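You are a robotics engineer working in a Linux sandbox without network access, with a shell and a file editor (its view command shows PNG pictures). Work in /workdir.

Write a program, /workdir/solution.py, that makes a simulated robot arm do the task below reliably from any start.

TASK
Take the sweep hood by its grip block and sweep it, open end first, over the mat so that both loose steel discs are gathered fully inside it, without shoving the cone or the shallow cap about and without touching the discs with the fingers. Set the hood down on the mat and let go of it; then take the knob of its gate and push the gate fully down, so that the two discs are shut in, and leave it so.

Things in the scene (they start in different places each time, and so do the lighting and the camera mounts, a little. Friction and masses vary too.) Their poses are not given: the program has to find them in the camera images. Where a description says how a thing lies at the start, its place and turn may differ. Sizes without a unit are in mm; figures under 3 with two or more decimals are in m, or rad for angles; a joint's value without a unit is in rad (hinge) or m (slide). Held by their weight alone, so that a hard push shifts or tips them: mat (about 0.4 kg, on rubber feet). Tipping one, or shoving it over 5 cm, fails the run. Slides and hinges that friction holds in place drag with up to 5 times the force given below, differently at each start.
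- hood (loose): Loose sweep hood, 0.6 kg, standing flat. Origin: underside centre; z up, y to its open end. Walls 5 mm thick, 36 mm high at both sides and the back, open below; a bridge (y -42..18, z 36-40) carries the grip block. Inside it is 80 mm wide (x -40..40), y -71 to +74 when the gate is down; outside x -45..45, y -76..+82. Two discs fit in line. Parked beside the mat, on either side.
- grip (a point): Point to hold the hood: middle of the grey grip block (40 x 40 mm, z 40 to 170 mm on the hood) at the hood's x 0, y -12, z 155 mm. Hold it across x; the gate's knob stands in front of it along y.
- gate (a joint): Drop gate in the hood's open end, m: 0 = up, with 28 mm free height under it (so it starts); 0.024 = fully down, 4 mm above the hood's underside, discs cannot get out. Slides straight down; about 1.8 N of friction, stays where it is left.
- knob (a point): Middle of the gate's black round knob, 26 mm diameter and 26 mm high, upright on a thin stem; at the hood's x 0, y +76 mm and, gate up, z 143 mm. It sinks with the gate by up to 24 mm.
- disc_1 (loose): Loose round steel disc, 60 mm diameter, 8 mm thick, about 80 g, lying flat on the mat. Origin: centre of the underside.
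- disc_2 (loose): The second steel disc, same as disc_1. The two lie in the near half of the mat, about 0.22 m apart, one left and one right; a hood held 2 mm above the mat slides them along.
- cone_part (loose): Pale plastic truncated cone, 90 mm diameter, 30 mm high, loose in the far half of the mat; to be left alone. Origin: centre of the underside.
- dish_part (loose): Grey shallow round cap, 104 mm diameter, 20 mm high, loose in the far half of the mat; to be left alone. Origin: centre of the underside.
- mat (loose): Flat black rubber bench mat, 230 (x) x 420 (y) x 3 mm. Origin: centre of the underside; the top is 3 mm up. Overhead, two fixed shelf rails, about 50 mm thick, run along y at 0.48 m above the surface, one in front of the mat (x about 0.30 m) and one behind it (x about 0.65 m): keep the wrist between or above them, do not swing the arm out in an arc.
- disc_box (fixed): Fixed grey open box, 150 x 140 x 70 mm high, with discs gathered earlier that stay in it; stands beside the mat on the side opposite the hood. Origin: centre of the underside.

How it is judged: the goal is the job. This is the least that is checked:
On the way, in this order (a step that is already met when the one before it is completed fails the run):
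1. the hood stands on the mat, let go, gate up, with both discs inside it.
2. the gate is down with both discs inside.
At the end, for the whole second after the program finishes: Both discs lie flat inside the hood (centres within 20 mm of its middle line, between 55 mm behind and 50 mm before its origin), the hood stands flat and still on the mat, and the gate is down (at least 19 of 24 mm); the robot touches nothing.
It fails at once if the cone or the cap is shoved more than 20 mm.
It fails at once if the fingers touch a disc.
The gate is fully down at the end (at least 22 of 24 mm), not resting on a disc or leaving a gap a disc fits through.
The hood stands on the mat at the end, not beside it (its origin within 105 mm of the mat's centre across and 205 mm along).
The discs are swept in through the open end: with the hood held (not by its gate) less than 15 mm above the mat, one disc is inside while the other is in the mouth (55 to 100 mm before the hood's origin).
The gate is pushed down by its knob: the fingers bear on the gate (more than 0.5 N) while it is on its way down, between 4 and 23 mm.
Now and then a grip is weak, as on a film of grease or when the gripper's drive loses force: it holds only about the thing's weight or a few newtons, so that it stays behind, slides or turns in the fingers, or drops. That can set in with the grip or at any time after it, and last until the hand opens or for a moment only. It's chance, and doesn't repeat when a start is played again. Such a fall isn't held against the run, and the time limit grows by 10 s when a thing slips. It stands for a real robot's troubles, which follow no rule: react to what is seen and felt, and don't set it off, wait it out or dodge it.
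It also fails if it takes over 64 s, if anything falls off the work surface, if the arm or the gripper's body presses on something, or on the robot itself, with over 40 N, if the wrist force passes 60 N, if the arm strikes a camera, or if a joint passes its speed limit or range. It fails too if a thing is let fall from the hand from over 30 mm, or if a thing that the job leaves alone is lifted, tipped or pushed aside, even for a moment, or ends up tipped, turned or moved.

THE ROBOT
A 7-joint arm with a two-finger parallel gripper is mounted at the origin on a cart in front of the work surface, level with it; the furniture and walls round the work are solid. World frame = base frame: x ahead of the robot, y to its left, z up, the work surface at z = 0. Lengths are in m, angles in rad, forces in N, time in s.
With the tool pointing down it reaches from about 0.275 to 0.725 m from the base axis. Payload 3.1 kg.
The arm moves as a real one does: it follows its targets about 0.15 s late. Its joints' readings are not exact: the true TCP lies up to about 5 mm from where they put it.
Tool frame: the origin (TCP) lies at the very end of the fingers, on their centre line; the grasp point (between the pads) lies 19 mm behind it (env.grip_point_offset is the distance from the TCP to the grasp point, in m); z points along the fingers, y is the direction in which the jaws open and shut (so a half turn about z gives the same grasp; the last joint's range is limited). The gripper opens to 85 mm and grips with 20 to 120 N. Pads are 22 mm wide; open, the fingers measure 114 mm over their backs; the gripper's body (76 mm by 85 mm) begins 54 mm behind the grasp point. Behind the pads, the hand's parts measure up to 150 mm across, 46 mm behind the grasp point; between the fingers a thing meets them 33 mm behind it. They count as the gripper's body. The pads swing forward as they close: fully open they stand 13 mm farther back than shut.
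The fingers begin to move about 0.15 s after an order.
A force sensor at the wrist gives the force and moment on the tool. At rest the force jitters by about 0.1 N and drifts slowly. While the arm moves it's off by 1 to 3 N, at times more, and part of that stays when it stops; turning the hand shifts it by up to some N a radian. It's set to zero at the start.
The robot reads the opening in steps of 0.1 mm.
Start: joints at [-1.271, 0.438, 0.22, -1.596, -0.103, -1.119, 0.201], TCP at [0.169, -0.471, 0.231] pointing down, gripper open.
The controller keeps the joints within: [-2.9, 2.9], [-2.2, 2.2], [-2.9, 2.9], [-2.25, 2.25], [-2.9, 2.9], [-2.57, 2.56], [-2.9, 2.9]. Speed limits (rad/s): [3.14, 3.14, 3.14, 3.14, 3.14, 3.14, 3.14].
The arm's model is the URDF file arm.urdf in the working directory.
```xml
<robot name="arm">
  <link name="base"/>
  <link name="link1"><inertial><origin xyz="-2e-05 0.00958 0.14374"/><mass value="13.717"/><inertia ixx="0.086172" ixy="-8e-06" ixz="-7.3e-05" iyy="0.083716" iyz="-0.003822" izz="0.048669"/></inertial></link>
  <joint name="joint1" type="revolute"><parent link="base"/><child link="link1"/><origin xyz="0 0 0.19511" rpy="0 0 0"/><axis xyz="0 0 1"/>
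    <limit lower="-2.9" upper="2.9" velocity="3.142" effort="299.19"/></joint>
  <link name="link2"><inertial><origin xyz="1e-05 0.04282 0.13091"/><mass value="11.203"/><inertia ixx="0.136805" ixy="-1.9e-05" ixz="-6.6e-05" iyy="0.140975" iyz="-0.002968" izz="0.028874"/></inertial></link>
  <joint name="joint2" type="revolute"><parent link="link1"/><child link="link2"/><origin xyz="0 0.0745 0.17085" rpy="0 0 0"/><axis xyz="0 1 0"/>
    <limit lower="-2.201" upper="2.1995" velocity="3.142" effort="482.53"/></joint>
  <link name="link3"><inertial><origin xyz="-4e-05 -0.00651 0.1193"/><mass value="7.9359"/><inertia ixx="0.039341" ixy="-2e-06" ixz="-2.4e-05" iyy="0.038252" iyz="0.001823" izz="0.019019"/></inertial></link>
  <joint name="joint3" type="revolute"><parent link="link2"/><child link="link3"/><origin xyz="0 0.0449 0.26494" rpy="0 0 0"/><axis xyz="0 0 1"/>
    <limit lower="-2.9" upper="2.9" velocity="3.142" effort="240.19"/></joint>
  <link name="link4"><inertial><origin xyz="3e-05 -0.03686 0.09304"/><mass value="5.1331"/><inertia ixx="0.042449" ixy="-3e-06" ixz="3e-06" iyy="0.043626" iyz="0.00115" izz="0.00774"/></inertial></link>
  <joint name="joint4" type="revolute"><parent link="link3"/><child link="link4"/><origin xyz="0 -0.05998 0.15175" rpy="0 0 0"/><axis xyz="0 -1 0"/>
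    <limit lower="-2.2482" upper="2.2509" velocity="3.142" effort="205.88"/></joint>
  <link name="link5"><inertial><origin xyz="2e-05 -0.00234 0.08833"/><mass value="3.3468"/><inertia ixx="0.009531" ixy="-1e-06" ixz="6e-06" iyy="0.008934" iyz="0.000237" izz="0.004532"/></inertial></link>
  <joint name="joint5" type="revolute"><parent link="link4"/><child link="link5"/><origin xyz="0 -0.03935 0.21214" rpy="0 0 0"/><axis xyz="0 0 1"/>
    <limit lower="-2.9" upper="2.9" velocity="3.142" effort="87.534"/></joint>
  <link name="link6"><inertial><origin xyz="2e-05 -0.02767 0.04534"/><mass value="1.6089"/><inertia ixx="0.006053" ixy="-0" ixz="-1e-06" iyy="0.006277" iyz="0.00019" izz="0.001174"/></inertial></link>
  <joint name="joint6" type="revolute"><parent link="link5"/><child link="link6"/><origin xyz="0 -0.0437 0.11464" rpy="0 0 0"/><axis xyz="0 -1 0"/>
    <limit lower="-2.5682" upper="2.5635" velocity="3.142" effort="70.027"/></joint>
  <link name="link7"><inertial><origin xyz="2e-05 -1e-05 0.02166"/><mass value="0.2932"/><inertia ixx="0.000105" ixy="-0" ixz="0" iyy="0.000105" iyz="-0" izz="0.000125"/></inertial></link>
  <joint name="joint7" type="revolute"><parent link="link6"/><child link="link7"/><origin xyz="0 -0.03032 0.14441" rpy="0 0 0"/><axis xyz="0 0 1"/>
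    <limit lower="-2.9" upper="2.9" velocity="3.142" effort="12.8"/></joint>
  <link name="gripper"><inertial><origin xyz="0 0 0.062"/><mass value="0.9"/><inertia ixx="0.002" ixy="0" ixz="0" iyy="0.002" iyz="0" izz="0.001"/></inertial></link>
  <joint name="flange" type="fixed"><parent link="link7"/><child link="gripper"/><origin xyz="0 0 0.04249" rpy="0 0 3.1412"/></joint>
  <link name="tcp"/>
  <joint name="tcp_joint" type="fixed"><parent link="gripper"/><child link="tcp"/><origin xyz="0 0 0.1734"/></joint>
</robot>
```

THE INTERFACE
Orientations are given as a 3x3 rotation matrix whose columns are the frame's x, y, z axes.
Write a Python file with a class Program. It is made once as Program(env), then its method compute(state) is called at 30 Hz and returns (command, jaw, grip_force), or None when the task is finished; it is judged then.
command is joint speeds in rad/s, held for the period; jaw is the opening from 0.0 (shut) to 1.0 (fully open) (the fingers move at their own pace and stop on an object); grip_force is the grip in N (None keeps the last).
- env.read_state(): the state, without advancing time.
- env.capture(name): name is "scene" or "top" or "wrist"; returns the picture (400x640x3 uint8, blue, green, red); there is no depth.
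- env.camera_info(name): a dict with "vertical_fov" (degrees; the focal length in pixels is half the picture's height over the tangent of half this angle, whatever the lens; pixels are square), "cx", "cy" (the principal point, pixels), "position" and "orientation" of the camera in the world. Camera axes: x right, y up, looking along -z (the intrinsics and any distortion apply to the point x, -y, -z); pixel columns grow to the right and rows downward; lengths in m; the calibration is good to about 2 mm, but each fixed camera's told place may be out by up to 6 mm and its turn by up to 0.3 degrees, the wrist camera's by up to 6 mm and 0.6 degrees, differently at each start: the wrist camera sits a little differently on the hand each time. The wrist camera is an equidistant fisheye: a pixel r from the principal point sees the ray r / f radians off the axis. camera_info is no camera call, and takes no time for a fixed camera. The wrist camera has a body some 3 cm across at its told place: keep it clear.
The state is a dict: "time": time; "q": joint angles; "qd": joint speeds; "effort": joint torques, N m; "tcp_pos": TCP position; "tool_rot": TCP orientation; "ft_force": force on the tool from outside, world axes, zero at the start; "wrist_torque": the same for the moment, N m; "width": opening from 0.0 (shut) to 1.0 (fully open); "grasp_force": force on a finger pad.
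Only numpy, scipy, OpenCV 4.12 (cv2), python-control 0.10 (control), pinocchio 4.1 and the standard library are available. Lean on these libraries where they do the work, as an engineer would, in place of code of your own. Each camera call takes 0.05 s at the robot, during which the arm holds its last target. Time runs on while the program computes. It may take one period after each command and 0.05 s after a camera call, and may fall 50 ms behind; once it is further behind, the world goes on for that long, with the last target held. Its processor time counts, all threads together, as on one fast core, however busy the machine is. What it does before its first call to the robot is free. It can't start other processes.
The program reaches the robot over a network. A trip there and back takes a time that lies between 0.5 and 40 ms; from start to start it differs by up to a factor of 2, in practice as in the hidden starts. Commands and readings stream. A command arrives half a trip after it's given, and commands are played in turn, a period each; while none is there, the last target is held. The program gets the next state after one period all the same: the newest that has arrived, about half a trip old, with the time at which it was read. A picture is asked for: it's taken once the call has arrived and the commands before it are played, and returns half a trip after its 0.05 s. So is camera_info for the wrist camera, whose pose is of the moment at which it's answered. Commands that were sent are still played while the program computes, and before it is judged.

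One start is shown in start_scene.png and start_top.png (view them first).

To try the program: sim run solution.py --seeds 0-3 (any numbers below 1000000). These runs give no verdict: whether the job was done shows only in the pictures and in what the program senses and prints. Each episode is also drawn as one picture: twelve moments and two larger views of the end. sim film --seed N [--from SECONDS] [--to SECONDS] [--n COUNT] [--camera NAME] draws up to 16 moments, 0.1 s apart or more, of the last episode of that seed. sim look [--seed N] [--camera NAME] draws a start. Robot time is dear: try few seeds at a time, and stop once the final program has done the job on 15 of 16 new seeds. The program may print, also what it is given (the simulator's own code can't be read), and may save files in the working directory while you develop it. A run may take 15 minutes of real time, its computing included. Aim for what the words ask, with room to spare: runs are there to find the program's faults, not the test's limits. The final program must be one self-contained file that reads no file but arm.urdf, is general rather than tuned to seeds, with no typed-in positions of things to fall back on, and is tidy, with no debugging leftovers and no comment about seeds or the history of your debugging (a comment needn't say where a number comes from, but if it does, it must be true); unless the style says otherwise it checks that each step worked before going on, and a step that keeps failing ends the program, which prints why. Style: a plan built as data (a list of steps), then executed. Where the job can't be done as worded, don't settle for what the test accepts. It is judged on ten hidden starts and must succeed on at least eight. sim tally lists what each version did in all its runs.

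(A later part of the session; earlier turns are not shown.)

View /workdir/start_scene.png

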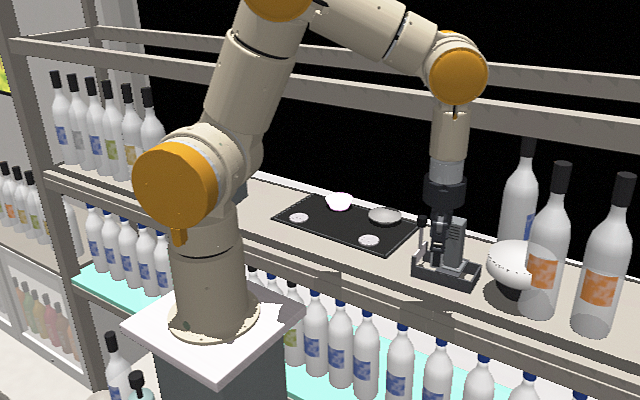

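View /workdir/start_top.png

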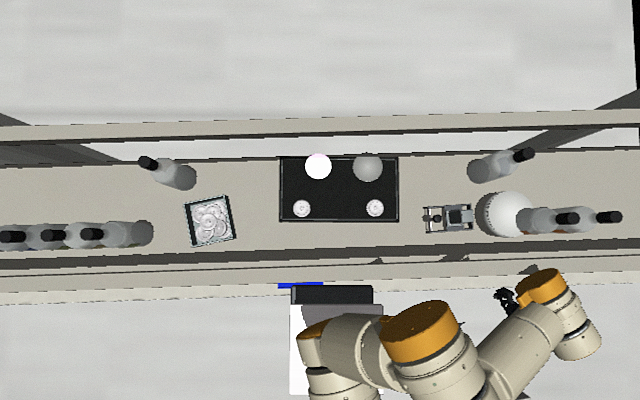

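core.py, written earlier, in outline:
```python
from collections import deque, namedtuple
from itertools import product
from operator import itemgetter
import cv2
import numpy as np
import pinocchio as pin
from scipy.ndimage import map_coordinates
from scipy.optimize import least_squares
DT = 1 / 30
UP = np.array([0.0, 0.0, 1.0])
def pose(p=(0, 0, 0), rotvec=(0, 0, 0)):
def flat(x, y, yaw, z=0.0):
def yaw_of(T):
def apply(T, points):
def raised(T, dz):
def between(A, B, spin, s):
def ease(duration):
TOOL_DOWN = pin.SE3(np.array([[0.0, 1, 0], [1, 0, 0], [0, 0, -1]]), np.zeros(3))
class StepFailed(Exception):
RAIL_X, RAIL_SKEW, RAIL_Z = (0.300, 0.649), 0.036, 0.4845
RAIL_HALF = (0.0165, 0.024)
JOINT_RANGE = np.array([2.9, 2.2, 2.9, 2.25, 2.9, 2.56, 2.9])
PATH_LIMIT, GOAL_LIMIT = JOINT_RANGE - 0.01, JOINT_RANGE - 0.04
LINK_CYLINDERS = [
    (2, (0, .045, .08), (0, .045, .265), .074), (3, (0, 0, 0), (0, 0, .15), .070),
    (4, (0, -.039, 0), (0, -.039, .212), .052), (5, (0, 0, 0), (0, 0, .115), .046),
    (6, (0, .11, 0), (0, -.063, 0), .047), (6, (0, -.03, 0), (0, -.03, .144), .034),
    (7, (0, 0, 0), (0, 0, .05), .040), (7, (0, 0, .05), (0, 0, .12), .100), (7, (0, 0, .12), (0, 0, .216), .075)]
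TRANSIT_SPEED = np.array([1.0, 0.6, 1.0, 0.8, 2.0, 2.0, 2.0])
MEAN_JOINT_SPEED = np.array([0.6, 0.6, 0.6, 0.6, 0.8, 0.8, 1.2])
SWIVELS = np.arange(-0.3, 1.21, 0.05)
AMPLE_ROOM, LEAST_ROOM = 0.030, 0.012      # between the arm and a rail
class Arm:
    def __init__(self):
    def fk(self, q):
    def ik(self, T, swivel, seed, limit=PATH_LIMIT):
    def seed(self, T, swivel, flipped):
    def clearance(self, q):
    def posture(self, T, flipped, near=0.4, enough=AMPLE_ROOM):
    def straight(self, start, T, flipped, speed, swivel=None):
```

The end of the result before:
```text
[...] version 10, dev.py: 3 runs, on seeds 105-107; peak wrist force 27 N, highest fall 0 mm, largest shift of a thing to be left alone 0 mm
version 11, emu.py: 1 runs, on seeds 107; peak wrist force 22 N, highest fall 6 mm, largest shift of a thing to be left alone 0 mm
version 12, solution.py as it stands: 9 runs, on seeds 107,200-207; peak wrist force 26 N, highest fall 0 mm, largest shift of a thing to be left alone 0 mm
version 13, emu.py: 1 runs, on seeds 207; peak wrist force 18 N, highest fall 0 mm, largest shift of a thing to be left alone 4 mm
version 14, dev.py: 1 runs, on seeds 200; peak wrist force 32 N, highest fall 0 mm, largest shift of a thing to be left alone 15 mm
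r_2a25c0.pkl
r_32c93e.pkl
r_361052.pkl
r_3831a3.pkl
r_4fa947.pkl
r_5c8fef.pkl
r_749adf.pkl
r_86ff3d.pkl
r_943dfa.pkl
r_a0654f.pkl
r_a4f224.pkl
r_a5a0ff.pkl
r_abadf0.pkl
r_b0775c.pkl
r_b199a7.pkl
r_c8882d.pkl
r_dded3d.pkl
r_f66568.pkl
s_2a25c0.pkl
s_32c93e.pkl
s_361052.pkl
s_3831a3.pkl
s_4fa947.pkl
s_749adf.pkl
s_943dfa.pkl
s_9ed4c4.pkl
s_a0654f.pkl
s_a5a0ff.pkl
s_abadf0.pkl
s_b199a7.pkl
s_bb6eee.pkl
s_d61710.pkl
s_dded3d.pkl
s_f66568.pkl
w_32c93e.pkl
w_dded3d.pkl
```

```bash
cd /workdir && sed -n 112,255p task.py
```

```bash
cd /workdir && python3 - <<'E'
import pickle,numpy as np
from core import *
np.set_printoptions(precision=2,suppress=True,linewidth=220)
L,S,_=pickle.load(open('data/r_b0775c.pkl','rb'));A=Arm()
for st,q,j in L[::4]:
    if 19<st['time']<32: print('%.2f'%st['time'],(st['tcp_pos']*1000).round(0),st['ft_force'].round(1),st['q'],((st['q']-q)*1000).round(0),st['effort'].round(0),'%.0f'%(A.clearance(st['q'])*1000))
E
```

```text
                        yield from self.secure_hood()
                    yield from getattr(self, step.action)(*step.args)
                    break
                except StepFailed as fault:
                    print(f"{self.state['time']:.1f} s, {step.name}: {fault}")
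            else:
                print(f"Giving up: could not {step.name}.")
                return
        print("Done: both discs are shut in the hood.")

    # ------------------------------------------------------------ motion and sensing

    def tool(self):
        return self.arm.fk(self.state["q"])

    def force(self, samples=5):
        return np.mean(list(self.forces)[-samples:], axis=0)

    def go_to(self, q):
        self.velocity, self.target = (q - self.target) / DT, q.copy()
        yield

    def wait(self, seconds):
        for _ in range(round(seconds / DT)):
            yield

    def settle(self):
        """Wait for the arm to catch up with its target."""
        yield from self.wait(0.25)
        for _ in range(12):
            if np.abs(self.state["qd"]).max() < 0.012:
                return
            yield

    def halt(self):
        """Stop where the arm is rather than where its target has got to."""
        there, here = self.target, self.state["q"] + 0.05 * self.state["qd"]
        for q in np.linspace(there, here, 2 + int(np.abs(here - there).max() / (1.5 * DT)))[1:]:
            yield from self.go_to(q)
        yield from self.settle()

    def move(self, T, speed=0.25, guard=None, swivel=None):
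        """Straight move of the tool; `guard` names what has gone wrong, if anything, to break it off."""
        for q in self.arm.straight(self.target, T, self.flipped, speed, swivel):
            yield from self.go_to(q)
            fault = guard and guard()
            if fault:
                yield from self.halt()
                raise StepFailed(fault)

    def force_guard(self, vertical, sideways=np.inf):
        rest = self.force()

        def guard():
            change = self.force(3) - rest
            PEAK(change)
            if abs(change[2]) > vertical or np.hypot(*change[:2]) > sideways:
                return f"unexpected force of {np.round(change, 1)} N"
            if self.in_hand is not None and not self.grip_is_firm():
                return "the grip has given way"

        return guard

    def creep(self, dz, speed, arrived):
        """Go up or down by as much as `dz` until `arrived()`; tells whether that came about."""
        start = self.arm.fk(self.target)
        for travel in np.arange(0, abs(dz) + 0.25 * speed, speed * DT):
            if arrived():
                return True
            T = raised(start, np.copysign(min(travel, abs(dz)), dz))
            q = self.arm.ik(T, self.target[2], self.target)
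            if q is None:
                raise StepFailed("the way leads out of reach")
            yield from self.go_to(q)
        return False

    def press(self, depth, force, speed, rest=None):
        """Go down until something pushes back with `force`; returns the tool's pose then, or None beyond `depth`."""
        rest = self.force() if rest is None else rest
        met = yield from self.creep(-depth, speed, lambda: self.force(1)[2] - rest[2] > force)
        contact = self.tool() if met else None
        if met:
            # Brake: the arm lags its target and would otherwise press on.
            yield from self.go_to(2 * self.state["q"] - self.target)
            yield from self.wait(0.07)
        yield from self.halt()
        DBG("   press", met, self.force(1) - rest, self.tool().translation, contact and contact.translation)
        return contact

    def descend(self, T, height, further=0.0):
        """Go to `height` above a tool pose, then straight down to it in a posture that allows going `further`."""
        q = self.arm.posture(raised(T, -further), self.flipped, self.target[2])[1]
        if q is None:
            raise StepFailed("the pose is out of reach")
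        yield from self.move(raised(T, height), swivel=q[2])
        yield from self.move(T, 0.08, self.force_guard(10.0), q[2])
        yield from self.settle()

    def rise(self, height):
        yield from self.move(raised(self.arm.fk(self.target), height), swivel=self.target[2])

    def set_jaws(self, opening, force=None):
        """Move the jaws and wait until they stand still."""
        self.jaw, self.grip_force = opening / JAW_SPAN, force or self.grip_force
        yield from self.wait(0.3)
        widths = deque(maxlen=5)
        for _ in range(45):
            widths.append(self.state["width"] * JAW_SPAN)
            if len(widths) == 5 and np.ptp(widths) < 3e-4:
                return
            yield

    def jaws_on(self, size):
        return abs(self.state["width"] * JAW_SPAN - size) < 0.005

    def grip_is_firm(self):
        return self.jaws_on(BLOCK_WIDTH) and self.state["grasp_force"] > 0.7 * HOOD_FORCE

    def look(self):
        image = self.env.capture("wrist")
        self.state = self.env.read_state()
        tool = self.tool()
        SHOT(self, image)
        return View(image, self.wrist_info, tool * self.mount, tool, self.state["width"] * JAW_SPAN)

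    def roomiest(self, poses, wanted):
        """The first of the tool poses that leaves `wanted` room to the rails, or else the one that leaves most."""
        rooms = []
        for T in poses:
            rooms.append(self.arm.posture(T, self.flipped)[0])
            if rooms[-1] >= wanted:
                break
        DBG("   rooms", np.round(rooms, 3))
        return poses[np.argmax(rooms)]

    # ------------------------------------------------------------ finding things

    def survey(self):
        info = self.env.camera_info("top")
        view = View(self.env.capture("top"), info, pin.SE3(info["orientation"], info["position"]))
        self.mat = find_mat(view)
        self.hood = find_hood(view, self.mat)
        self.discs = find_rounds(view, self.mat, "disc", DISC_RADIUS, DISC_HEIGHT, 2)
        self.discs.sort(key=lambda T: np.linalg.norm(T.translation - self.hood.translation))
```

```text
19.04 [422. 178. 147.] [ 0.2 -0.7 -7.2] [-0.41  0.5   0.9  -1.91  2.67  0.96 -0.77] [ 63.  25.   0.  40. -16.  25.  57.] [-22. -89.  -2.   7.   6.  -3.  -1.] 53
19.18 [420. 159. 147.] [-0.4 -1.4 -6.7] [-0.46  0.48  0.9  -1.94  2.68  0.94 -0.81] [ 61.  22.   0.  36. -15.  23.  58.] [-19. -85.  -3.   8.   6.  -3.  -1.] 50
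19.31 [419. 140. 147.] [-0.3 -1.1 -6.9] [-0.5   0.46  0.9  -1.97  2.69  0.92 -0.85] [ 52.  17.   0.  27. -12.  18.  51.] [-16. -81.  -3.   9.   6.  -3.  -1.] 48
19.44 [417. 123. 147.] [-0.9 -1.4 -6.6] [-0.55  0.45  0.9  -1.99  2.7   0.91 -0.89] [36. 11.  0. 17. -8. 12. 37.] [-12. -78.  -3.  10.   6.  -3.  -1.] 45
19.57 [416. 112. 147.] [-0.5 -1.6 -6.3] [-0.57  0.44  0.9  -2.01  2.7   0.9  -0.92] [19.  5. -0.  9. -4.  6. 20.] [-10. -78.  -2.  10.   6.  -3.  -1.] 43
19.71 [416. 107. 147.] [-1.1 -0.9 -6.3] [-0.59  0.43  0.9  -2.01  2.71  0.9  -0.94] [ 5.  2. -0.  3. -1.  2.  7.] [-11. -78.  -1.  10.   6.  -3.  -1.] 42
19.84 [416. 105. 147.] [-0.9 -0.9 -6.8] [-0.59  0.43  0.9  -2.02  2.71  0.89 -0.94] [ 1.  0. -0.  0. -0.  0.  2.] [-14. -79.  -1.   9.   6.  -3.  -1.] 42
19.98 [416. 105. 147.] [-1.  -0.6 -6.8] [-0.59  0.43  0.9  -2.02  2.71  0.89 -0.94] [ 1.  0. -0.  0. -0. -0.  0.] [-16. -80.  -1.   8.   6.  -3.  -1.] 41
20.29 [416. 105. 147.] [-0.8 -0.5 -6.9] [-0.59  0.43  0.9  -2.02  2.71  0.89 -0.94] [-0. -2. -0.  0.  2.  1. -2.] [-16. -78.  -1.   8.   5.  -3.  -1.] 41
20.43 [416. 105. 147.] [-0.9 -0.8 -7.1] [-0.59  0.43  0.9  -2.02  2.71  0.89 -0.94] [-1. -4. -0.  0.  5.  2. -4.] [-14. -62.  -1.   9.   2.  -3.   0.] 41
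20.56 [416. 105. 147.] [-1.2 -0.7 -6.9] [-0.59  0.43  0.9  -2.02  2.71  0.89 -0.94] [-1. -6. -0.  0.  8.  2. -5.] [-11. -37.  -0.   8.  -3.  -3.   1.] 41
20.69 [417. 104. 146.] [-0.5 -1.  -6.8] [-0.59  0.43  0.9  -2.02  2.7   0.89 -0.94] [-2. -8. -0.  0.  6.  2. -4.] [ -6. -22.  -0.   8.  -1.  -3.   1.] 41
20.82 [416. 104. 145.] [-0.3  0.3 -3.9] [-0.59  0.44  0.9  -2.02  2.7   0.89 -0.93] [-3. -6. -0.  0.  5.  1. -4.] [ -0. -28.  -0.   8.  -2.  -3.   1.] 40
20.96 [417. 105. 144.] [0.9 2.9 1.1] [-0.59  0.44  0.9  -2.02  2.7   0.89 -0.93] [ 0. -1. -0. -0. -0.  1.  0.] [-14. -68.  -1.   7.   1.  -2.  -0.] 40
21.09 [417. 105. 144.] [0.3 2.4 0.7] [-0.59  0.44  0.9  -2.02  2.7   0.89 -0.93] [ 0. -1. -0. -0. -0.  1. -0.] [ -9. -44.  -0.   7.   3.  -2.  -0.] 40
21.23 [417. 105. 144.] [0.6 2.3 0.9] [-0.59  0.44  0.9  -2.02  2.7   0.89 -0.93] [ 0. -1. -0. -0. -0.  1. -0.] [ -9. -40.   0.   7.   2.  -3.   0.] 40
21.36 [417. 105. 144.] [0.2 2.1 0.7] [-0.59  0.44  0.9  -2.02  2.7   0.89 -0.93] [ 0. -1. -0. -0. -0.  0. -0.] [-10. -37.   0.   7.   2.  -3.   0.] 40
21.49 [417. 105. 144.] [-0.1  2.1  0.9] [-0.59  0.44  0.9  -2.02  2.7   0.89 -0.93] [ 0. -1. -0. -0. -0.  0. -0.] [-11. -33.   0.   7.   2.  -3.   0.] 40
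21.79 [417. 105. 144.] [-0.1  2.   0.6] [-0.59  0.44  0.9  -2.02  2.7   0.89 -0.93] [ 1.  2. -0. -1. -4. -2.  3.] [-13. -29.   1.   7.   2.  -3.   0.] 40
21.93 [417. 105. 144.] [ 0.2  0.8 -1.1] [-0.59  0.44  0.9  -2.02  2.7   0.89 -0.93] [ 2.  6. -0. -1. -8. -4.  7.] [-18. -53.   1.   9.   5.  -2.  -1.] 40
22.06 [416. 105. 144.] [-0.3 -1.2 -6.2] [-0.6   0.44  0.9  -2.02  2.7   0.89 -0.94] [ 2. 10. -1. -3. -9. -6.  6.] [-16. -87.   2.  12.   6.   2.  -1.] 40
22.19 [416. 106. 146.] [-0.6 -0.3 -6.3] [-0.6   0.44  0.9  -2.02  2.71  0.89 -0.94] [ 2. 10. -1. -3. -7. -7.  6.] [-16. -82.   3.  17.   6.   4.  -1.] 41
22.32 [415. 105. 148.] [-0.9 -0.5 -6.3] [-0.6   0.43  0.9  -2.02  2.71  0.89 -0.95] [-1. -1. -1. -3.  3. -0. -2.] [-15. -68.   4.  22.   5.   3.  -1.] 42
22.46 [415. 105. 148.] [-1.2 -1.3 -6.6] [-0.6   0.43  0.9  -2.02  2.71  0.89 -0.95] [-1. -1. -1. -3.  3.  0. -2.] [-13. -63.   5.  25.   2.   2.   0.] 42
22.77 [417. 105. 148.] [-0.7 -1.  -6.7] [-0.6   0.43  0.9  -2.02  2.71  0.89 -0.95] [-1. -1. -1. -1.  2. -0. -0.] [-10. -50.   7.  26.  -1.   2.   1.] 42
22.91 [417. 105. 148.] [-0.8 -0.6 -6.5] [-0.6   0.43  0.9  -2.02  2.71  0.89 -0.95] [ 1. -1. -1.  0.  1.  0.  1.] [-10. -44.   8.  27.  -2.   2.   1.] 42
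23.04 [417. 104. 148.] [-0.7 -0.6 -6.7] [-0.6   0.43  0.9  -2.02  2.71  0.89 -0.95] [ 8.  0. -3.  3.  0.  1.  5.] [-20. -43.  13.  24.  -2.   2.   0.] 42
23.18 [417. 103. 148.] [-1.2 -1.  -6.6] [-0.6   0.43  0.9  -2.02  2.71  0.89 -0.95] [17.  3. -6.  8.  0.  3. 11.] [-20. -51.  13.  14.  -2.   1.  -1.] 42
23.31 [418.  99. 148.] [ 0.1 -0.3 -6.8] [-0.62  0.43  0.91 -2.02  2.71  0.89 -0.96] [27.  7. -9. 14. -0.  6. 16.] [-21. -73.  13.   5.  -2.  -2.  -1.] 42
23.44 [415.  93. 147.] [-1.7 -0.5 -6.5] [-0.64  0.43  0.91 -2.03  2.71  0.89 -0.97] [ 37.  10. -13.  14.  -0.   7.  23.] [-22. -85.  14.   9.  -2.  -3.  -1.] 40
23.57 [415.  84. 148.] [-0.6  0.8 -6.6] [-0.67  0.42  0.92 -2.04  2.71  0.89 -0.99] [ 49.   9. -16.  16.  -0.   6.  30.] [-23. -79.  13.   7.  -1.  -3.  -1.] 39
23.71 [414.  72. 148.] [-1.2 -1.  -6.8] [-0.7   0.41  0.93 -2.05  2.71  0.88 -1.01] [ 59.   8. -19.  17.   0.   6.  36.] [-23. -77.  14.   8.  -1.  -3.  -1.] 37
23.84 [412.  59. 148.] [-0.5  0.3 -6.9] [-0.75  0.41  0.95 -2.06  2.71  0.88 -1.04] [ 68.   7. -22.  17.   1.   5.  42.] [-23. -77.  14.   8.  -2.  -3.  -1.] 36
23.98 [411.  42. 148.] [ 0.2 -0.6 -6.1] [-0.8   0.4   0.97 -2.08  2.71  0.87 -1.07] [ 75.   6. -25.  16.   3.   4.  46.] [-23. -76.  14.   8.  -2.  -3.  -1.] 35
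24.11 [409.  25. 148.] [-0.6 -0.3 -7.3] [-0.86  0.4   0.99 -2.09  2.71  0.87 -1.1 ] [ 79.   3. -26.  13.   5.   1.  49.] [-23. -74.  14.   8.  -2.  -3.  -1.] 33
24.24 [409.   7. 149.] [-2.6 -5.  -5.3] [-0.92  0.39  1.01 -2.1   2.71  0.87 -1.14] [-22.  -1.   6.  -5. -10.   2. -22.] [ 24. -69.   2.  11.  -0.  -2.  -0.] 29
24.38 [408.   9. 149.] [-1.4  0.7 -6. ] [-0.91  0.39  1.01 -2.1   2.71  0.87 -1.13] [-18.  -2.   7.  -6.  -8.   1. -11.] [ 11. -69.  -5.  25.   6.  -4.   1.] 30
24.51 [409.  15. 149.] [-0.7 -0.4 -6. ] [-0.9   0.39  1.   -2.1   2.71  0.87 -1.12] [-4. -1.  3. -5. -3.  0. -3.] [ 10. -65.  -3.  27.   5.  -3.   1.] 30
24.64 [410.  16. 149.] [-0.8 -0.4 -6.8] [-0.9   0.39  1.   -2.1   2.71  0.87 -1.12] [-1. -1.  1. -2. -2.  0. -1.] [ 15. -62.  -3.  26.   6.  -4.   1.] 31
24.95 [411.  16. 150.] [-0.5 -0.7 -6.6] [-0.9   0.39  1.   -2.09  2.72  0.87 -1.11] [-14.   0.   0.  -3.  10.  -7. -16.] [ 19. -55.  -3.  27.   5.  -3.   1.] 31
25.08 [411.  19. 150.] [-0.9 -0.4 -6.8] [-0.89  0.39  1.   -2.09  2.71  0.87 -1.1 ] [-43.   3.  -0.  -7.  37. -26. -47.] [ 33. -65.  -1.  28.  -4.   5.   1.] 32
25.22 [410.  22. 149.] [-1.  -1.1 -7.1] [-0.86  0.39  1.   -2.09  2.69  0.89 -1.07] [-25.   3.   0.  -5.  21. -16. -29.] [ 14. -78.  -2.  27.  -1.   3.   1.] 35
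25.35 [409.  26. 150.] [-0.8  0.1 -6.4] [-0.83  0.39  1.   -2.08  2.67  0.9  -1.04] [-2.  1.  1. -1.  6. -5. -7.] [  5. -73.  -3.  26.  -2.   3.   1.] 37
25.48 [408.  25. 150.] [-0.7 -0.6 -6.3] [-0.83  0.39  1.   -2.08  2.67  0.9  -1.04] [ 0.  1.  0. -0.  1. -2. -1.] [ 13. -75.  -4.  27.  -2.   3.   1.] 36
25.62 [408.  24. 150.] [-0.4 -0.3 -6.3] [-0.83  0.39  1.   -2.08  2.67  0.9  -1.04] [ 1.  1.  0. -0.  1. -1.  0.] [ 10. -75.  -4.  27.  -2.   3.   1.] 36
25.75 [408.  24. 150.] [-0.7 -0.5 -6.5] [-0.83  0.39  1.   -2.08  2.67  0.9  -1.04] [ 7.  1. -2.  1.  0.  0.  5.] [ -0. -75.  -3.  26.  -2.   3.   0.] 36
25.88 [409.  24. 150.] [-0.4  0.4 -6.6] [-0.83  0.39  1.   -2.08  2.67  0.9  -1.04] [23.  2. -7.  5.  1.  1. 14.] [-26. -75.   6.  20.  -2.   3.  -1.] 36
26.02 [409.  18. 150.] [-0.9  0.1 -6.8] [-0.85  0.39  1.   -2.08  2.67  0.9  -1.05] [ 38.   3. -14.  10.   1.   3.  23.] [-24. -75.  16.   6.  -2.   1.  -1.] 37
26.15 [408.  10. 151.] [-1.3  0.9 -4. ] [-0.87  0.39  1.01 -2.09  2.67  0.9  -1.07] [ 52.   3. -17.  12.   3.   5.  32.] [-25. -74.  13.   7.  -3.  -1.  -1.] 36
26.28 [406.  -3. 150.] [-1.3  0.8 -0.1] [-0.91  0.38  1.02 -2.1   2.66  0.9  -1.09] [ 5.  0. -2.  1.  0. -0.  3.] [-25. -72.  12.   8.  -3.  -3.  -1.] 33
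26.42 [405. -12. 150.] [-1.9 -6.3 10. ] [-0.94  0.38  1.03 -2.1   2.66  0.9  -1.1 ] [-20.  -0.   4.  -1.  -2.  -0.  -9.] [ 38. -71.   1.  13.  -1.  -1.   1.] 31
26.55 [405.  -7. 150.] [-0.  -3.6  7.1] [-0.93  0.38  1.03 -2.1   2.66  0.9  -1.1 ] [-10.  -1.   4.  -1.  -2.  -1.  -3.] [ 16. -67.  -3.  16.  -0.  -0.   1.] 32
26.88 [405.  -6. 150.] [-0.1 -2.8  7.8] [-0.92  0.38  1.03 -2.1   2.66  0.9  -1.1 ] [-6. -1.  3. -1. -2. -1. -2.] [ 17. -67.  -3.  17.  -0.   0.   1.] 32
27.01 [405.  -6. 150.] [-0.2 -2.9  8. ] [-0.92  0.38  1.03 -2.1   2.66  0.9  -1.1 ] [-3. -1.  2. -1. -1. -1.  1.] [ 14. -67.  -3.  16.  -0.   0.   1.] 32
27.14 [405.  -6. 150.] [-0.2 -2.8  8.1] [-0.92  0.38  1.03 -2.1   2.66  0.9  -1.1 ] [13. -0. -3.  1. -0.  0. 11.] [-17. -69.   3.  14.  -0.   0.  -0.] 32
27.27 [405.  -8. 150.] [-1.2  1.   1. ] [-0.93  0.38  1.03 -2.1   2.66  0.9  -1.1 ] [ 37.   1. -11.   4.   2.   1.  23.] [-29. -72.  13.   7.  -2.  -0.  -1.] 32
27.41 [405. -16. 150.] [-1.2 -3.2  2.6] [-0.95  0.38  1.03 -2.1   2.66  0.9  -1.11] [-14.   1.   3.  -1.  -1.  -0.  -5.] [ 13. -73.   6.   8.  -3.  -1.  -0.] 30
27.54 [405. -13. 150.] [-0.7 -2.9  5. ] [-0.95  0.38  1.04 -2.1   2.66  0.9  -1.11] [-9. -0.  3. -1. -1. -0. -3.] [ 16. -70.  -4.  10.  -2.  -1.   1.] 31
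27.68 [405. -12. 150.] [-0.4 -2.8  5.7] [-0.94  0.38  1.03 -2.1   2.66  0.9  -1.11] [-4. -0.  2. -1. -1. -0. -1.] [ 16. -68.  -4.  11.  -1.  -1.   1.] 31
27.99 [405. -12. 150.] [-0.3 -2.5  6. ] [-0.94  0.38  1.03 -2.1   2.66  0.9  -1.11] [-3. -0.  1. -1. -0. -0. -1.] [ 17. -68.  -3.  11.  -1.  -1.   1.] 31
28.12 [405. -12. 150.] [-0.3 -2.6  6. ] [-0.94  0.38  1.03 -2.1   2.66  0.9  -1.11] [ 1. -0.  0.  0. -0.  0.  2.] [ 14. -68.  -3.  11.  -1.  -1.   1.] 31
28.26 [405. -12. 150.] [-0.4 -2.7  6. ] [-0.94  0.38  1.03 -2.1   2.66  0.9  -1.11] [18.  0. -5.  2.  1.  0. 12.] [-19. -69.   3.   9.  -2.  -1.  -0.] 31
28.39 [405. -14. 150.] [-0.1  1.   0.5] [-0.95  0.38  1.03 -2.1   2.66  0.9  -1.12] [ 42.   0. -14.   4.   4.   1.  24.] [-30. -71.  14.   6.  -4.  -1.  -1.] 31
28.52 [403. -22. 150.] [-1.3 -3.6  5.9] [-0.97  0.38  1.04 -2.1   2.66  0.9  -1.13] [-15.   1.   3.  -1.  -2.   0.  -5.] [ 17. -71.   4.   9.  -2.  -1.  -0.] 29
28.66 [404. -20. 150.] [-0.9 -3.3  8.9] [-0.97  0.38  1.04 -2.1   2.66  0.9  -1.13] [-9. -0.  4. -1. -2.  1. -4.] [ 14. -69.  -4.  11.  -1.  -1.   1.] 30
28.97 [404. -19. 150.] [-0.9 -2.7  8.2] [-0.96  0.38  1.04 -2.1   2.66  0.9  -1.12] [-7. -0.  3. -1. -2.  0. -2.] [ 17. -69.  -4.  11.  -0.  -1.   1.] 30
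29.10 [404. -19. 150.] [-0.8 -2.5  8.3] [-0.96  0.38  1.04 -2.1   2.66  0.9  -1.12] [-2. -0.  2. -1. -2.  1.  1.] [ 14. -69.  -3.  11.  -0.  -1.   1.] 30
29.23 [404. -19. 150.] [-1.  -2.4  8.2] [-0.96  0.38  1.04 -2.1   2.66  0.9  -1.12] [15. -0. -4.  1. -0.  1. 11.] [-20. -70.   3.   9.  -1.  -1.  -0.] 30
29.37 [404. -22. 150.] [-1.1  1.1  1.9] [-0.97  0.38  1.04 -2.1   2.66  0.9  -1.13] [ 1. -0. -0. -0. -0. -1.  1.] [-29. -70.  14.   6.  -3.  -2.  -1.] 29
29.50 [403. -26. 150.] [-0.9 -2.4  7.7] [-0.99  0.38  1.04 -2.11  2.66  0.9  -1.14] [-12.   0.   3.  -1.  -1.  -0.  -5.] [ 26. -68.   3.   9.  -2.  -1.   0.] 28
29.63 [403. -25. 150.] [-1.2 -3.1  9.1] [-0.98  0.38  1.04 -2.11  2.66  0.9  -1.14] [-9. -0.  3. -1. -1. -0. -3.] [ 18. -68.  -1.  10.  -2.  -1.   1.] 29
29.93 [403. -24. 150.] [-1.1 -2.1  7. ] [-0.98  0.38  1.04 -2.11  2.66  0.9  -1.14] [-7. -0.  3. -1. -1. -0. -2.] [ 17. -68.  -2.  10.  -2.  -1.   1.] 29
30.07 [403. -24. 150.] [-1.2 -2.1  6.8] [-0.98  0.38  1.04 -2.11  2.66  0.9  -1.14] [ 1. -0.  1. -0. -0. -0.  3.] [  9. -68.  -1.  10.  -2.  -1.   0.] 29
30.20 [403. -24. 150.] [-1.2 -0.2  4.3] [-0.98  0.38  1.04 -2.11  2.66  0.9  -1.14] [25. -1. -7.  2.  3. -0. 17.] [-27. -68.  10.   7.  -3.  -1.  -1.] 29
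30.33 [403. -30. 150.] [-0.7 -0.5  2.3] [-1.    0.38  1.05 -2.11  2.66  0.9  -1.15] [-10.  -0.   2.  -0.  -2.   1.  -5.] [ 12. -65.   7.   7.  -2.  -1.  -0.] 28
30.47 [403. -30. 150.] [-0.6 -2.3  7.5] [-1.    0.38  1.05 -2.11  2.66  0.9  -1.15] [-9. -1.  3. -0. -3.  1. -5.] [ 13. -67.   3.   8.  -1.  -2.   1.] 28
30.60 [403. -29. 150.] [-1.  -2.3  7.8] [-0.99  0.38  1.05 -2.11  2.66  0.9  -1.15] [-8. -0.  3. -0. -2.  1. -3.] [ 15. -67.   1.   8.  -0.  -2.   1.] 28
```

```bash
cd /workdir && diff emu.py dev.py; ls -t /tmp/bash_jobs.*/ | head -12; grep -l "b0775c" /tmp/bash_jobs.*/*/stdout *.txt; python3 - <<'E'
import pickle,numpy as np
from core import *
np.set_printoptions(precision=3,suppress=True,linewidth=220)
L,S,_=pickle.load(open('data/r_b0775c.pkl','rb'));A=Arm()
for st,q,j in L[::12]:
    if 6<st['time']<26: print('%.2f'%st['time'],(st['tcp_pos']*1000).round(0),st['ft_force'].round(1),st['tool_rot'][:,2],st['wrist_torque'],st['width'])
E
```

```bash
cd /workdir && cat show.py z.py; cat o.txt | cut -c1-220 | head -120
```

```text
990c990
< DUMP = True
---
> DUMP = False
3305b9975a16
6.40 [478.  45. 254.] [-2.9  1.4 -0.4] [ 0.011 -0.006 -1.   ] [ 0.042  0.099 -0.049] 1.0003278688524588
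6.99 [478.  46. 253.] [-2.8  0.3 -0.3] [ 0.011 -0.005 -1.   ] [-0.04   0.065 -0.05 ] 1.0003278688524588
7.39 [458. 133. 240.] [-1.2  1.9 -0.5] [ 0.008 -0.005 -1.   ] [-0.001  0.023 -0.051] 1.0003278688524588
7.79 [417. 302. 214.] [-2.8  3.8 -1.1] [ 0.001  0.    -1.   ] [ 0.088  0.083 -0.041] 1.0003278688524588
8.19 [395. 384. 201.] [-2.3  1.8 -0.2] [-0.004  0.001 -1.   ] [ 0.073  0.088 -0.047] 1.0003278688524588
8.78 [396. 387. 203.] [-2.9  1.3 -0.4] [ 0. -0. -1.] [ 0.03   0.079 -0.045] 1.0003278688524588
9.18 [402. 386. 188.] [-2.3  1.7 -0.2] [-0.003 -0.002 -1.   ] [ 0.024  0.057 -0.043] 1.0003278688524588
9.58 [405. 386. 156.] [-1.5  1.3 -0.5] [-0. -0. -1.] [ 0.015  0.062 -0.047] 1.0003278688524588
9.98 [404. 387. 138.] [-2.6  1.6 -0.3] [ 0.  0. -1.] [ 0.039  0.066 -0.043] 1.0003278688524588
10.38 [404. 387. 138.] [-2.3  1.6 -0.5] [ 0.  0. -1.] [ 0.043  0.059 -0.043] 0.604695550351288
10.97 [404. 387. 138.] [-0.4  0.8  6.9] [ 0.001  0.001 -1.   ] [-0.076 -0.176 -0.031] 0.45385245901639343
11.37 [401. 386. 143.] [-2.8  1.1 -6.6] [-0.004 -0.003 -1.   ] [-0.055  0.138 -0.051] 0.45252927400468385
11.77 [403. 388. 156.] [-2.3  1.6 -6. ] [ 0.001  0.    -1.   ] [-0.024 -0.019 -0.05 ] 0.45252927400468385
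12.36 [404. 387. 155.] [-3.   2.1 -7. ] [ 0.002  0.001 -1.   ] [ 0.043  0.129 -0.042] 0.45252927400468385
12.76 [407. 357. 153.] [-2.1  2.5 -6. ] [-0.001  0.    -1.   ] [ 0.104  0.084 -0.049] 0.45252927400468385
13.16 [416. 276. 154.] [-2.8  1.1 -7.1] [ 0.001 -0.001 -1.   ] [-0.047  0.086 -0.043] 0.45252927400468385
13.56 [424. 210. 154.] [-3.2  0.5 -6.3] [ 0.001 -0.002 -1.   ] [-0.163  0.065 -0.049] 0.45252927400468385
13.96 [424. 201. 154.] [-2.6  1.3 -6.7] [ 0.  0. -1.] [-0.014  0.093 -0.04 ] 0.45252927400468385
14.54 [424. 200. 154.] [-3.   1.5 -6.6] [-0.  0. -1.] [-0.007  0.086 -0.057] 0.45252927400468385
14.94 [424. 200. 154.] [-3.3  1.1 -6.5] [-0.  0. -1.] [-0.024  0.077 -0.052] 0.45252927400468385
15.34 [425. 205. 155.] [-2.2  0.8 -6.4] [ 0.004  0.002 -1.   ] [-0.022  0.052 -0.047] 0.45252927400468385
15.74 [426. 211. 155.] [-2.6 -0.6 -5.5] [ 0.003  0.003 -1.   ] [-0.024  0.055 -0.038] 0.45252927400468385
16.14 [426. 216. 155.] [-2.1 -1.7 -7.8] [ 0.003  0.003 -1.   ] [-0.005  0.056 -0.008] 0.45252927400468385
16.54 [426. 219. 155.] [-0.8 -1.4 -6.7] [ 0.003  0.003 -1.   ] [ 0.007  0.052 -0.006] 0.45252927400468385
16.94 [426. 221. 154.] [-0.7 -0.8 -6.8] [ 0.001  0.001 -1.   ] [ 0.017  0.051 -0.006] 0.45252927400468385
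17.52 [426. 221. 152.] [-1.3 -0.4 -6.6] [-0.001 -0.001 -1.   ] [ 0.016  0.043 -0.004] 0.45252927400468385
17.93 [427. 221. 147.] [-1.7 -0.8 -6.8] [-0.  0. -1.] [-0.006  0.157 -0.003] 0.45252927400468385
18.51 [425. 221. 146.] [-0.8 -0.5 -6.6] [-0.001 -0.    -1.   ] [ 0.032  0.017 -0.004] 0.45252927400468385
18.91 [423. 196. 147.] [-1.1 -0.9 -6.9] [-0.  0. -1.] [ 0.07   0.035 -0.   ] 0.45252927400468385
19.31 [419. 140. 147.] [-0.3 -1.1 -6.9] [ 0.    -0.001 -1.   ] [-0.028  0.053 -0.001] 0.45252927400468385
19.71 [416. 107. 147.] [-1.1 -0.9 -6.3] [-0. -0. -1.] [-0.039  0.053  0.009] 0.45252927400468385
20.29 [416. 105. 147.] [-0.8 -0.5 -6.9] [-0.  0. -1.] [0.02  0.055 0.004] 0.45252927400468385
20.69 [417. 104. 146.] [-0.5 -1.  -6.8] [ 0.003 -0.001 -1.   ] [-0.027  0.008  0.   ] 0.45252927400468385
21.09 [417. 105. 144.] [0.3 2.4 0.7] [ 0.002  0.001 -1.   ] [ 0.646  0.035 -0.1  ] 0.45252927400468385
21.49 [417. 105. 144.] [-0.1  2.1  0.9] [ 0.002  0.002 -1.   ] [ 0.528  0.189 -0.11 ] 0.45252927400468385
22.06 [416. 105. 144.] [-0.3 -1.2 -6.2] [-0.001  0.005 -1.   ] [-0.181 -0.046  0.046] 0.45252927400468385
22.46 [415. 105. 148.] [-1.2 -1.3 -6.6] [-0.001  0.003 -1.   ] [-0.099  0.127  0.002] 0.45252927400468385
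23.04 [417. 104. 148.] [-0.7 -0.6 -6.7] [ 0.002  0.002 -1.   ] [ 0.04   0.055 -0.002] 0.45252927400468385
23.44 [415.  93. 147.] [-1.7 -0.5 -6.5] [-0.003  0.003 -1.   ] [ 0.024  0.12  -0.009] 0.45252927400468385
23.84 [412.  59. 148.] [-0.5  0.3 -6.9] [ 0.001  0.002 -1.   ] [0.06  0.045 0.002] 0.45252927400468385
24.24 [409.   7. 149.] [-2.6 -5.  -5.3] [ 0.002  0.002 -1.   ] [-0.757  0.501 -0.008] 0.45252927400468385
24.64 [410.  16. 149.] [-0.8 -0.4 -6.8] [ 0.003  0.008 -1.   ] [ 0.031  0.006 -0.004] 0.45252927400468385
25.22 [410.  22. 149.] [-1.  -1.1 -7.1] [ 0.003 -0.018 -1.   ] [ 0.003  0.159 -0.006] 0.45252927400468385
25.62 [408.  24. 150.] [-0.4 -0.3 -6.3] [ 0.002 -0.04  -0.999] [0.128 0.048 0.001] 0.45252927400468385
```

```text
import pickle,sys,cv2,numpy as np
L,S,_=pickle.load(open(f'data/r_{sys.argv[1]}.pkl','rb'));o=[]
for im,st,m,ds in S[2:]:
    b=(255*(im/200).clip(0,1)**.7).astype(np.uint8)[:,80:480];b=cv2.resize(b,None,fx=1.2,fy=1.2)
    for k,d in enumerate(ds):
        for u in d: cv2.circle(b,tuple(np.round((u-(80,0)+.5)*1.2-.5).astype(int)),1,(0,0,255) if k==0 else (0,200,0),-1)
    cv2.putText(b,'%.1f'%st['time'],(5,20),0,.6,(0,255,255));o.append(b)
while len(o)%4:o.append(0*o[0])
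cv2.imwrite('m.png',np.vstack([np.hstack(o[i:i+4]) for i in range(0,len(o),4)]))
import pickle,sys,cv2,numpy as np
o=[]
for h,ts in (('86ff3d',(10.4,11.7,13.3,25.2)),('86ff3d',(28.5,31,32.5,41))):
  L,S,_=pickle.load(open(f'data/r_{h}.pkl','rb'));r=[]
  for t in ts:
    im,st,m,ds=min(S,key=lambda s:abs(s[1]['time']-t))
    b=(255*(im/130).clip(0,1)**.8).astype(np.uint8)[20:360,200:390];b=cv2.resize(b,None,fx=2.6,fy=2.6,interpolation=cv2.INTER_CUBIC)
    for u in ds[0]: cv2.circle(b,tuple(np.round((u-(200,20)+.5)*2.6-.5).astype(int)),1,(0,0,255),-1)
    r.append(b)
  o.append(np.hstack(r))
cv2.imwrite('m.png',np.vstack(o))
seed 200: ran (23.86 s, 1.47 s of it while the program computed)
  peaks (forces smoothed over 0.04 s; joint_speed as a share of its limit): {'wrist_N': 31.82, 'joint_speed': 0.68}
  printed:
    0.0 survey the bench
       hood [ 0.5774 -0.3555  0.    ] -0.06000000000000001 -0.0010102907054346036 -0.01590044285534646 False
    0.3 reach in between the rails
    3.5 measure the mat and the discs
       move 1.3s room 71 q3 0.4
       support [0.86 1.   0.93 0.88] [ 0.0011 -0.0032  0.0047] [ 0.002  -0.0036 -0.0005]
       rooms [0.034]
       gap 0.03296090608064362 [ 0.4758 -0.1135  0.    ] [0.4987 0.1179 0.    ] -0.050490457291388756 0.10050406643420325 slant 0.0
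    5.8 take the hood
       move 1.8s room 18 q3 1.1
       hood [0.0022 0.0002 0.0013] [-0.0018  0.0053 -0.0171] 0.9879518072289156
       rooms [-0.    -0.    -0.004  0.002 -0.008  0.005 -0.012  0.007 -0.012  0.009 -0.011  0.011]
       move 0.5s room 18 q3 0.8
       move 0.6s room 11 q3 0.8
       peak [1.  1.1 1.1]
       held [-7.926   0.054  -1.9397] [0.0008 0.0464 0.0008] 0.93 [ 1.2861  0.4349 14.3108] 38.57745901639344 91.92255749367177 z 0.9 [ 0.2149 -1.6996  0.693   1.2512 -1.265   1.4639  0.028 ]
    10.6 lift the hood
       held [ 0.3066 -0.3629 -0.2194] [-0.0021  0.0038  0.0012] 0.94 [ 0.4186 -0.3902 -6.1942] 38.464988290398125 90.24230489507318 z 14.3 [-0.0028 -2.5119 -0.1764  0.6772  1.3215 -0.8027 -0.9588]
    12.1 carry it to the end of the mat
       held [ 0.4045 -0.4369 -0.1891] [-0.0023  0.0005  0.0014] 0.94 [ 0.0785 -0.4385 -6.025 ] 38.464988290398125 90.23875253275037 z 12.2 [ 0.0102  0.273  -0.1733 -0.874  -0.3988  1.0901 -0.1861]
       move 1.2s room 12 q3 0.7
       peak [-1.  -1.5 -1.6]
       held [ 0.1948 -0.633  -0.4494] [-0.0028  0.0069 -0.0016] 0.92 [-0.082  -0.5148 -6.1592] 38.464988290398125 90.30399547889829 z 12.6 [ 0.3488  1.3012  0.3883  0.626  -0.7929  0.0807 -0.4918]
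    14.4 turn its mouth to the discs
    14.4 sweep in the first disc
       held [ 0.3126 -0.0561 -0.2108] [ 0.0001  0.0054 -0.0005] 0.92 [-0.5394 -1.8382 -1.1464] 38.464988290398125 90.48091996461153 z 5.5 [ 0.517   0.3735  0.0183 -1.4913 -2.0976  2.2203  1.1289]
       move 1.5s room 26 q3 0.7
    16.3 s, sweep in the first disc: unexpected force of [-0.9 -2.6  4.4] N
       peak [-0.9 -2.6  4.4]
    16.3 sweep in the first disc
       held [ 0.7418 -1.5643 -0.3117] [-0.0092  0.0034 -0.0043] 0.92 [-0.6094 -9.1251  9.9125] 38.464988290398125 90.4585250839591 z 6.2 [ 3.1683 -3.2879 -1.1469 -2.6573  0.9165  0.9767  3.1514]
       move 1.5s room 26 q3 0.7
    16.8 s, sweep in the first disc: unexpected force of [ 0.5  2.4 -4.3] N
       peak [ 0.5  2.4 -4.3]
    16.8 sweep in the first disc
       held [ 0.708 -1.334 -0.304] [-0.0078  0.004  -0.0032] 0.93 [ 0.1337 -5.9758  3.8368] 38.464988290398125 90.43577746488154 z 6.2 [ 0.499  -0.1574 -0.37   -0.028   0.0901  0.0755 -0.0469]
       move 1.4s room 27 q3 0.7
    18.1 s, sweep in the first disc: unexpected force of [-1.1 -3.1  5.7] N
       peak [-1.1 -3.1  5.7]
    18.1 sweep in the first disc
       held [ 0.3034 -0.3503 -0.2294] [-0.0022  0.0045 -0.0015] 0.92 [ 0.3129 -0.307  -6.3041] 38.464988290398125 91.02260713465512 z 6.3 [ 0.6354 -0.1645  0.0378 -0.8106  1.1657  0.7072 -0.3407]
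       move 0.3s room 27 q3 0.6
       move 1.4s room 30 q3 0.6
    19.9 s, sweep in the first disc: unexpected force of [-2.3 -5.3 11.4] N
       peak [-2.3 -5.3 11.4]
    19.9 sweep in the first disc
       held [ 0.2203 -0.5572 -0.4569] [-0.0022  0.0068 -0.0014] 0.92 [ 0.0837 -0.3802 -5.8609] 38.464988290398125 91.20958163402975 z 6.6 [ 1.7748 -0.2984  0.5999 -0.9392  1.3691  1.2715 -0.3487]
       move 1.4s room 31 q3 0.6
    20.9 s, sweep in the first disc: unexpected force of [-0.  -2.6  4.8] N
       peak [ 0.3 -2.6  4.8]
    20.9 sweep in the first disc
       held [ 0.2076  0.0505 -0.3595] [0.0016 0.0063 0.0005] 0.91 [ 0.3555 -0.3038 -5.3903] 38.464988290398125 91.34590493515134 z 6.6 [ 1.7312 -0.8276  0.2207 -1.3204  0.5781  1.0787 -0.0784]
       move 0.3s room 30 q3 0.6
       move 1.4s room 30 q3 0.6
    22.5 s, sweep in the first disc: unexpected force of [-0.5 -3.4  5.5] N
    Giving up: could not sweep in the first disc.
    id a4f224
seed 200 drawn, picture: /workdir/pics/film_58_200.png
1 run
```

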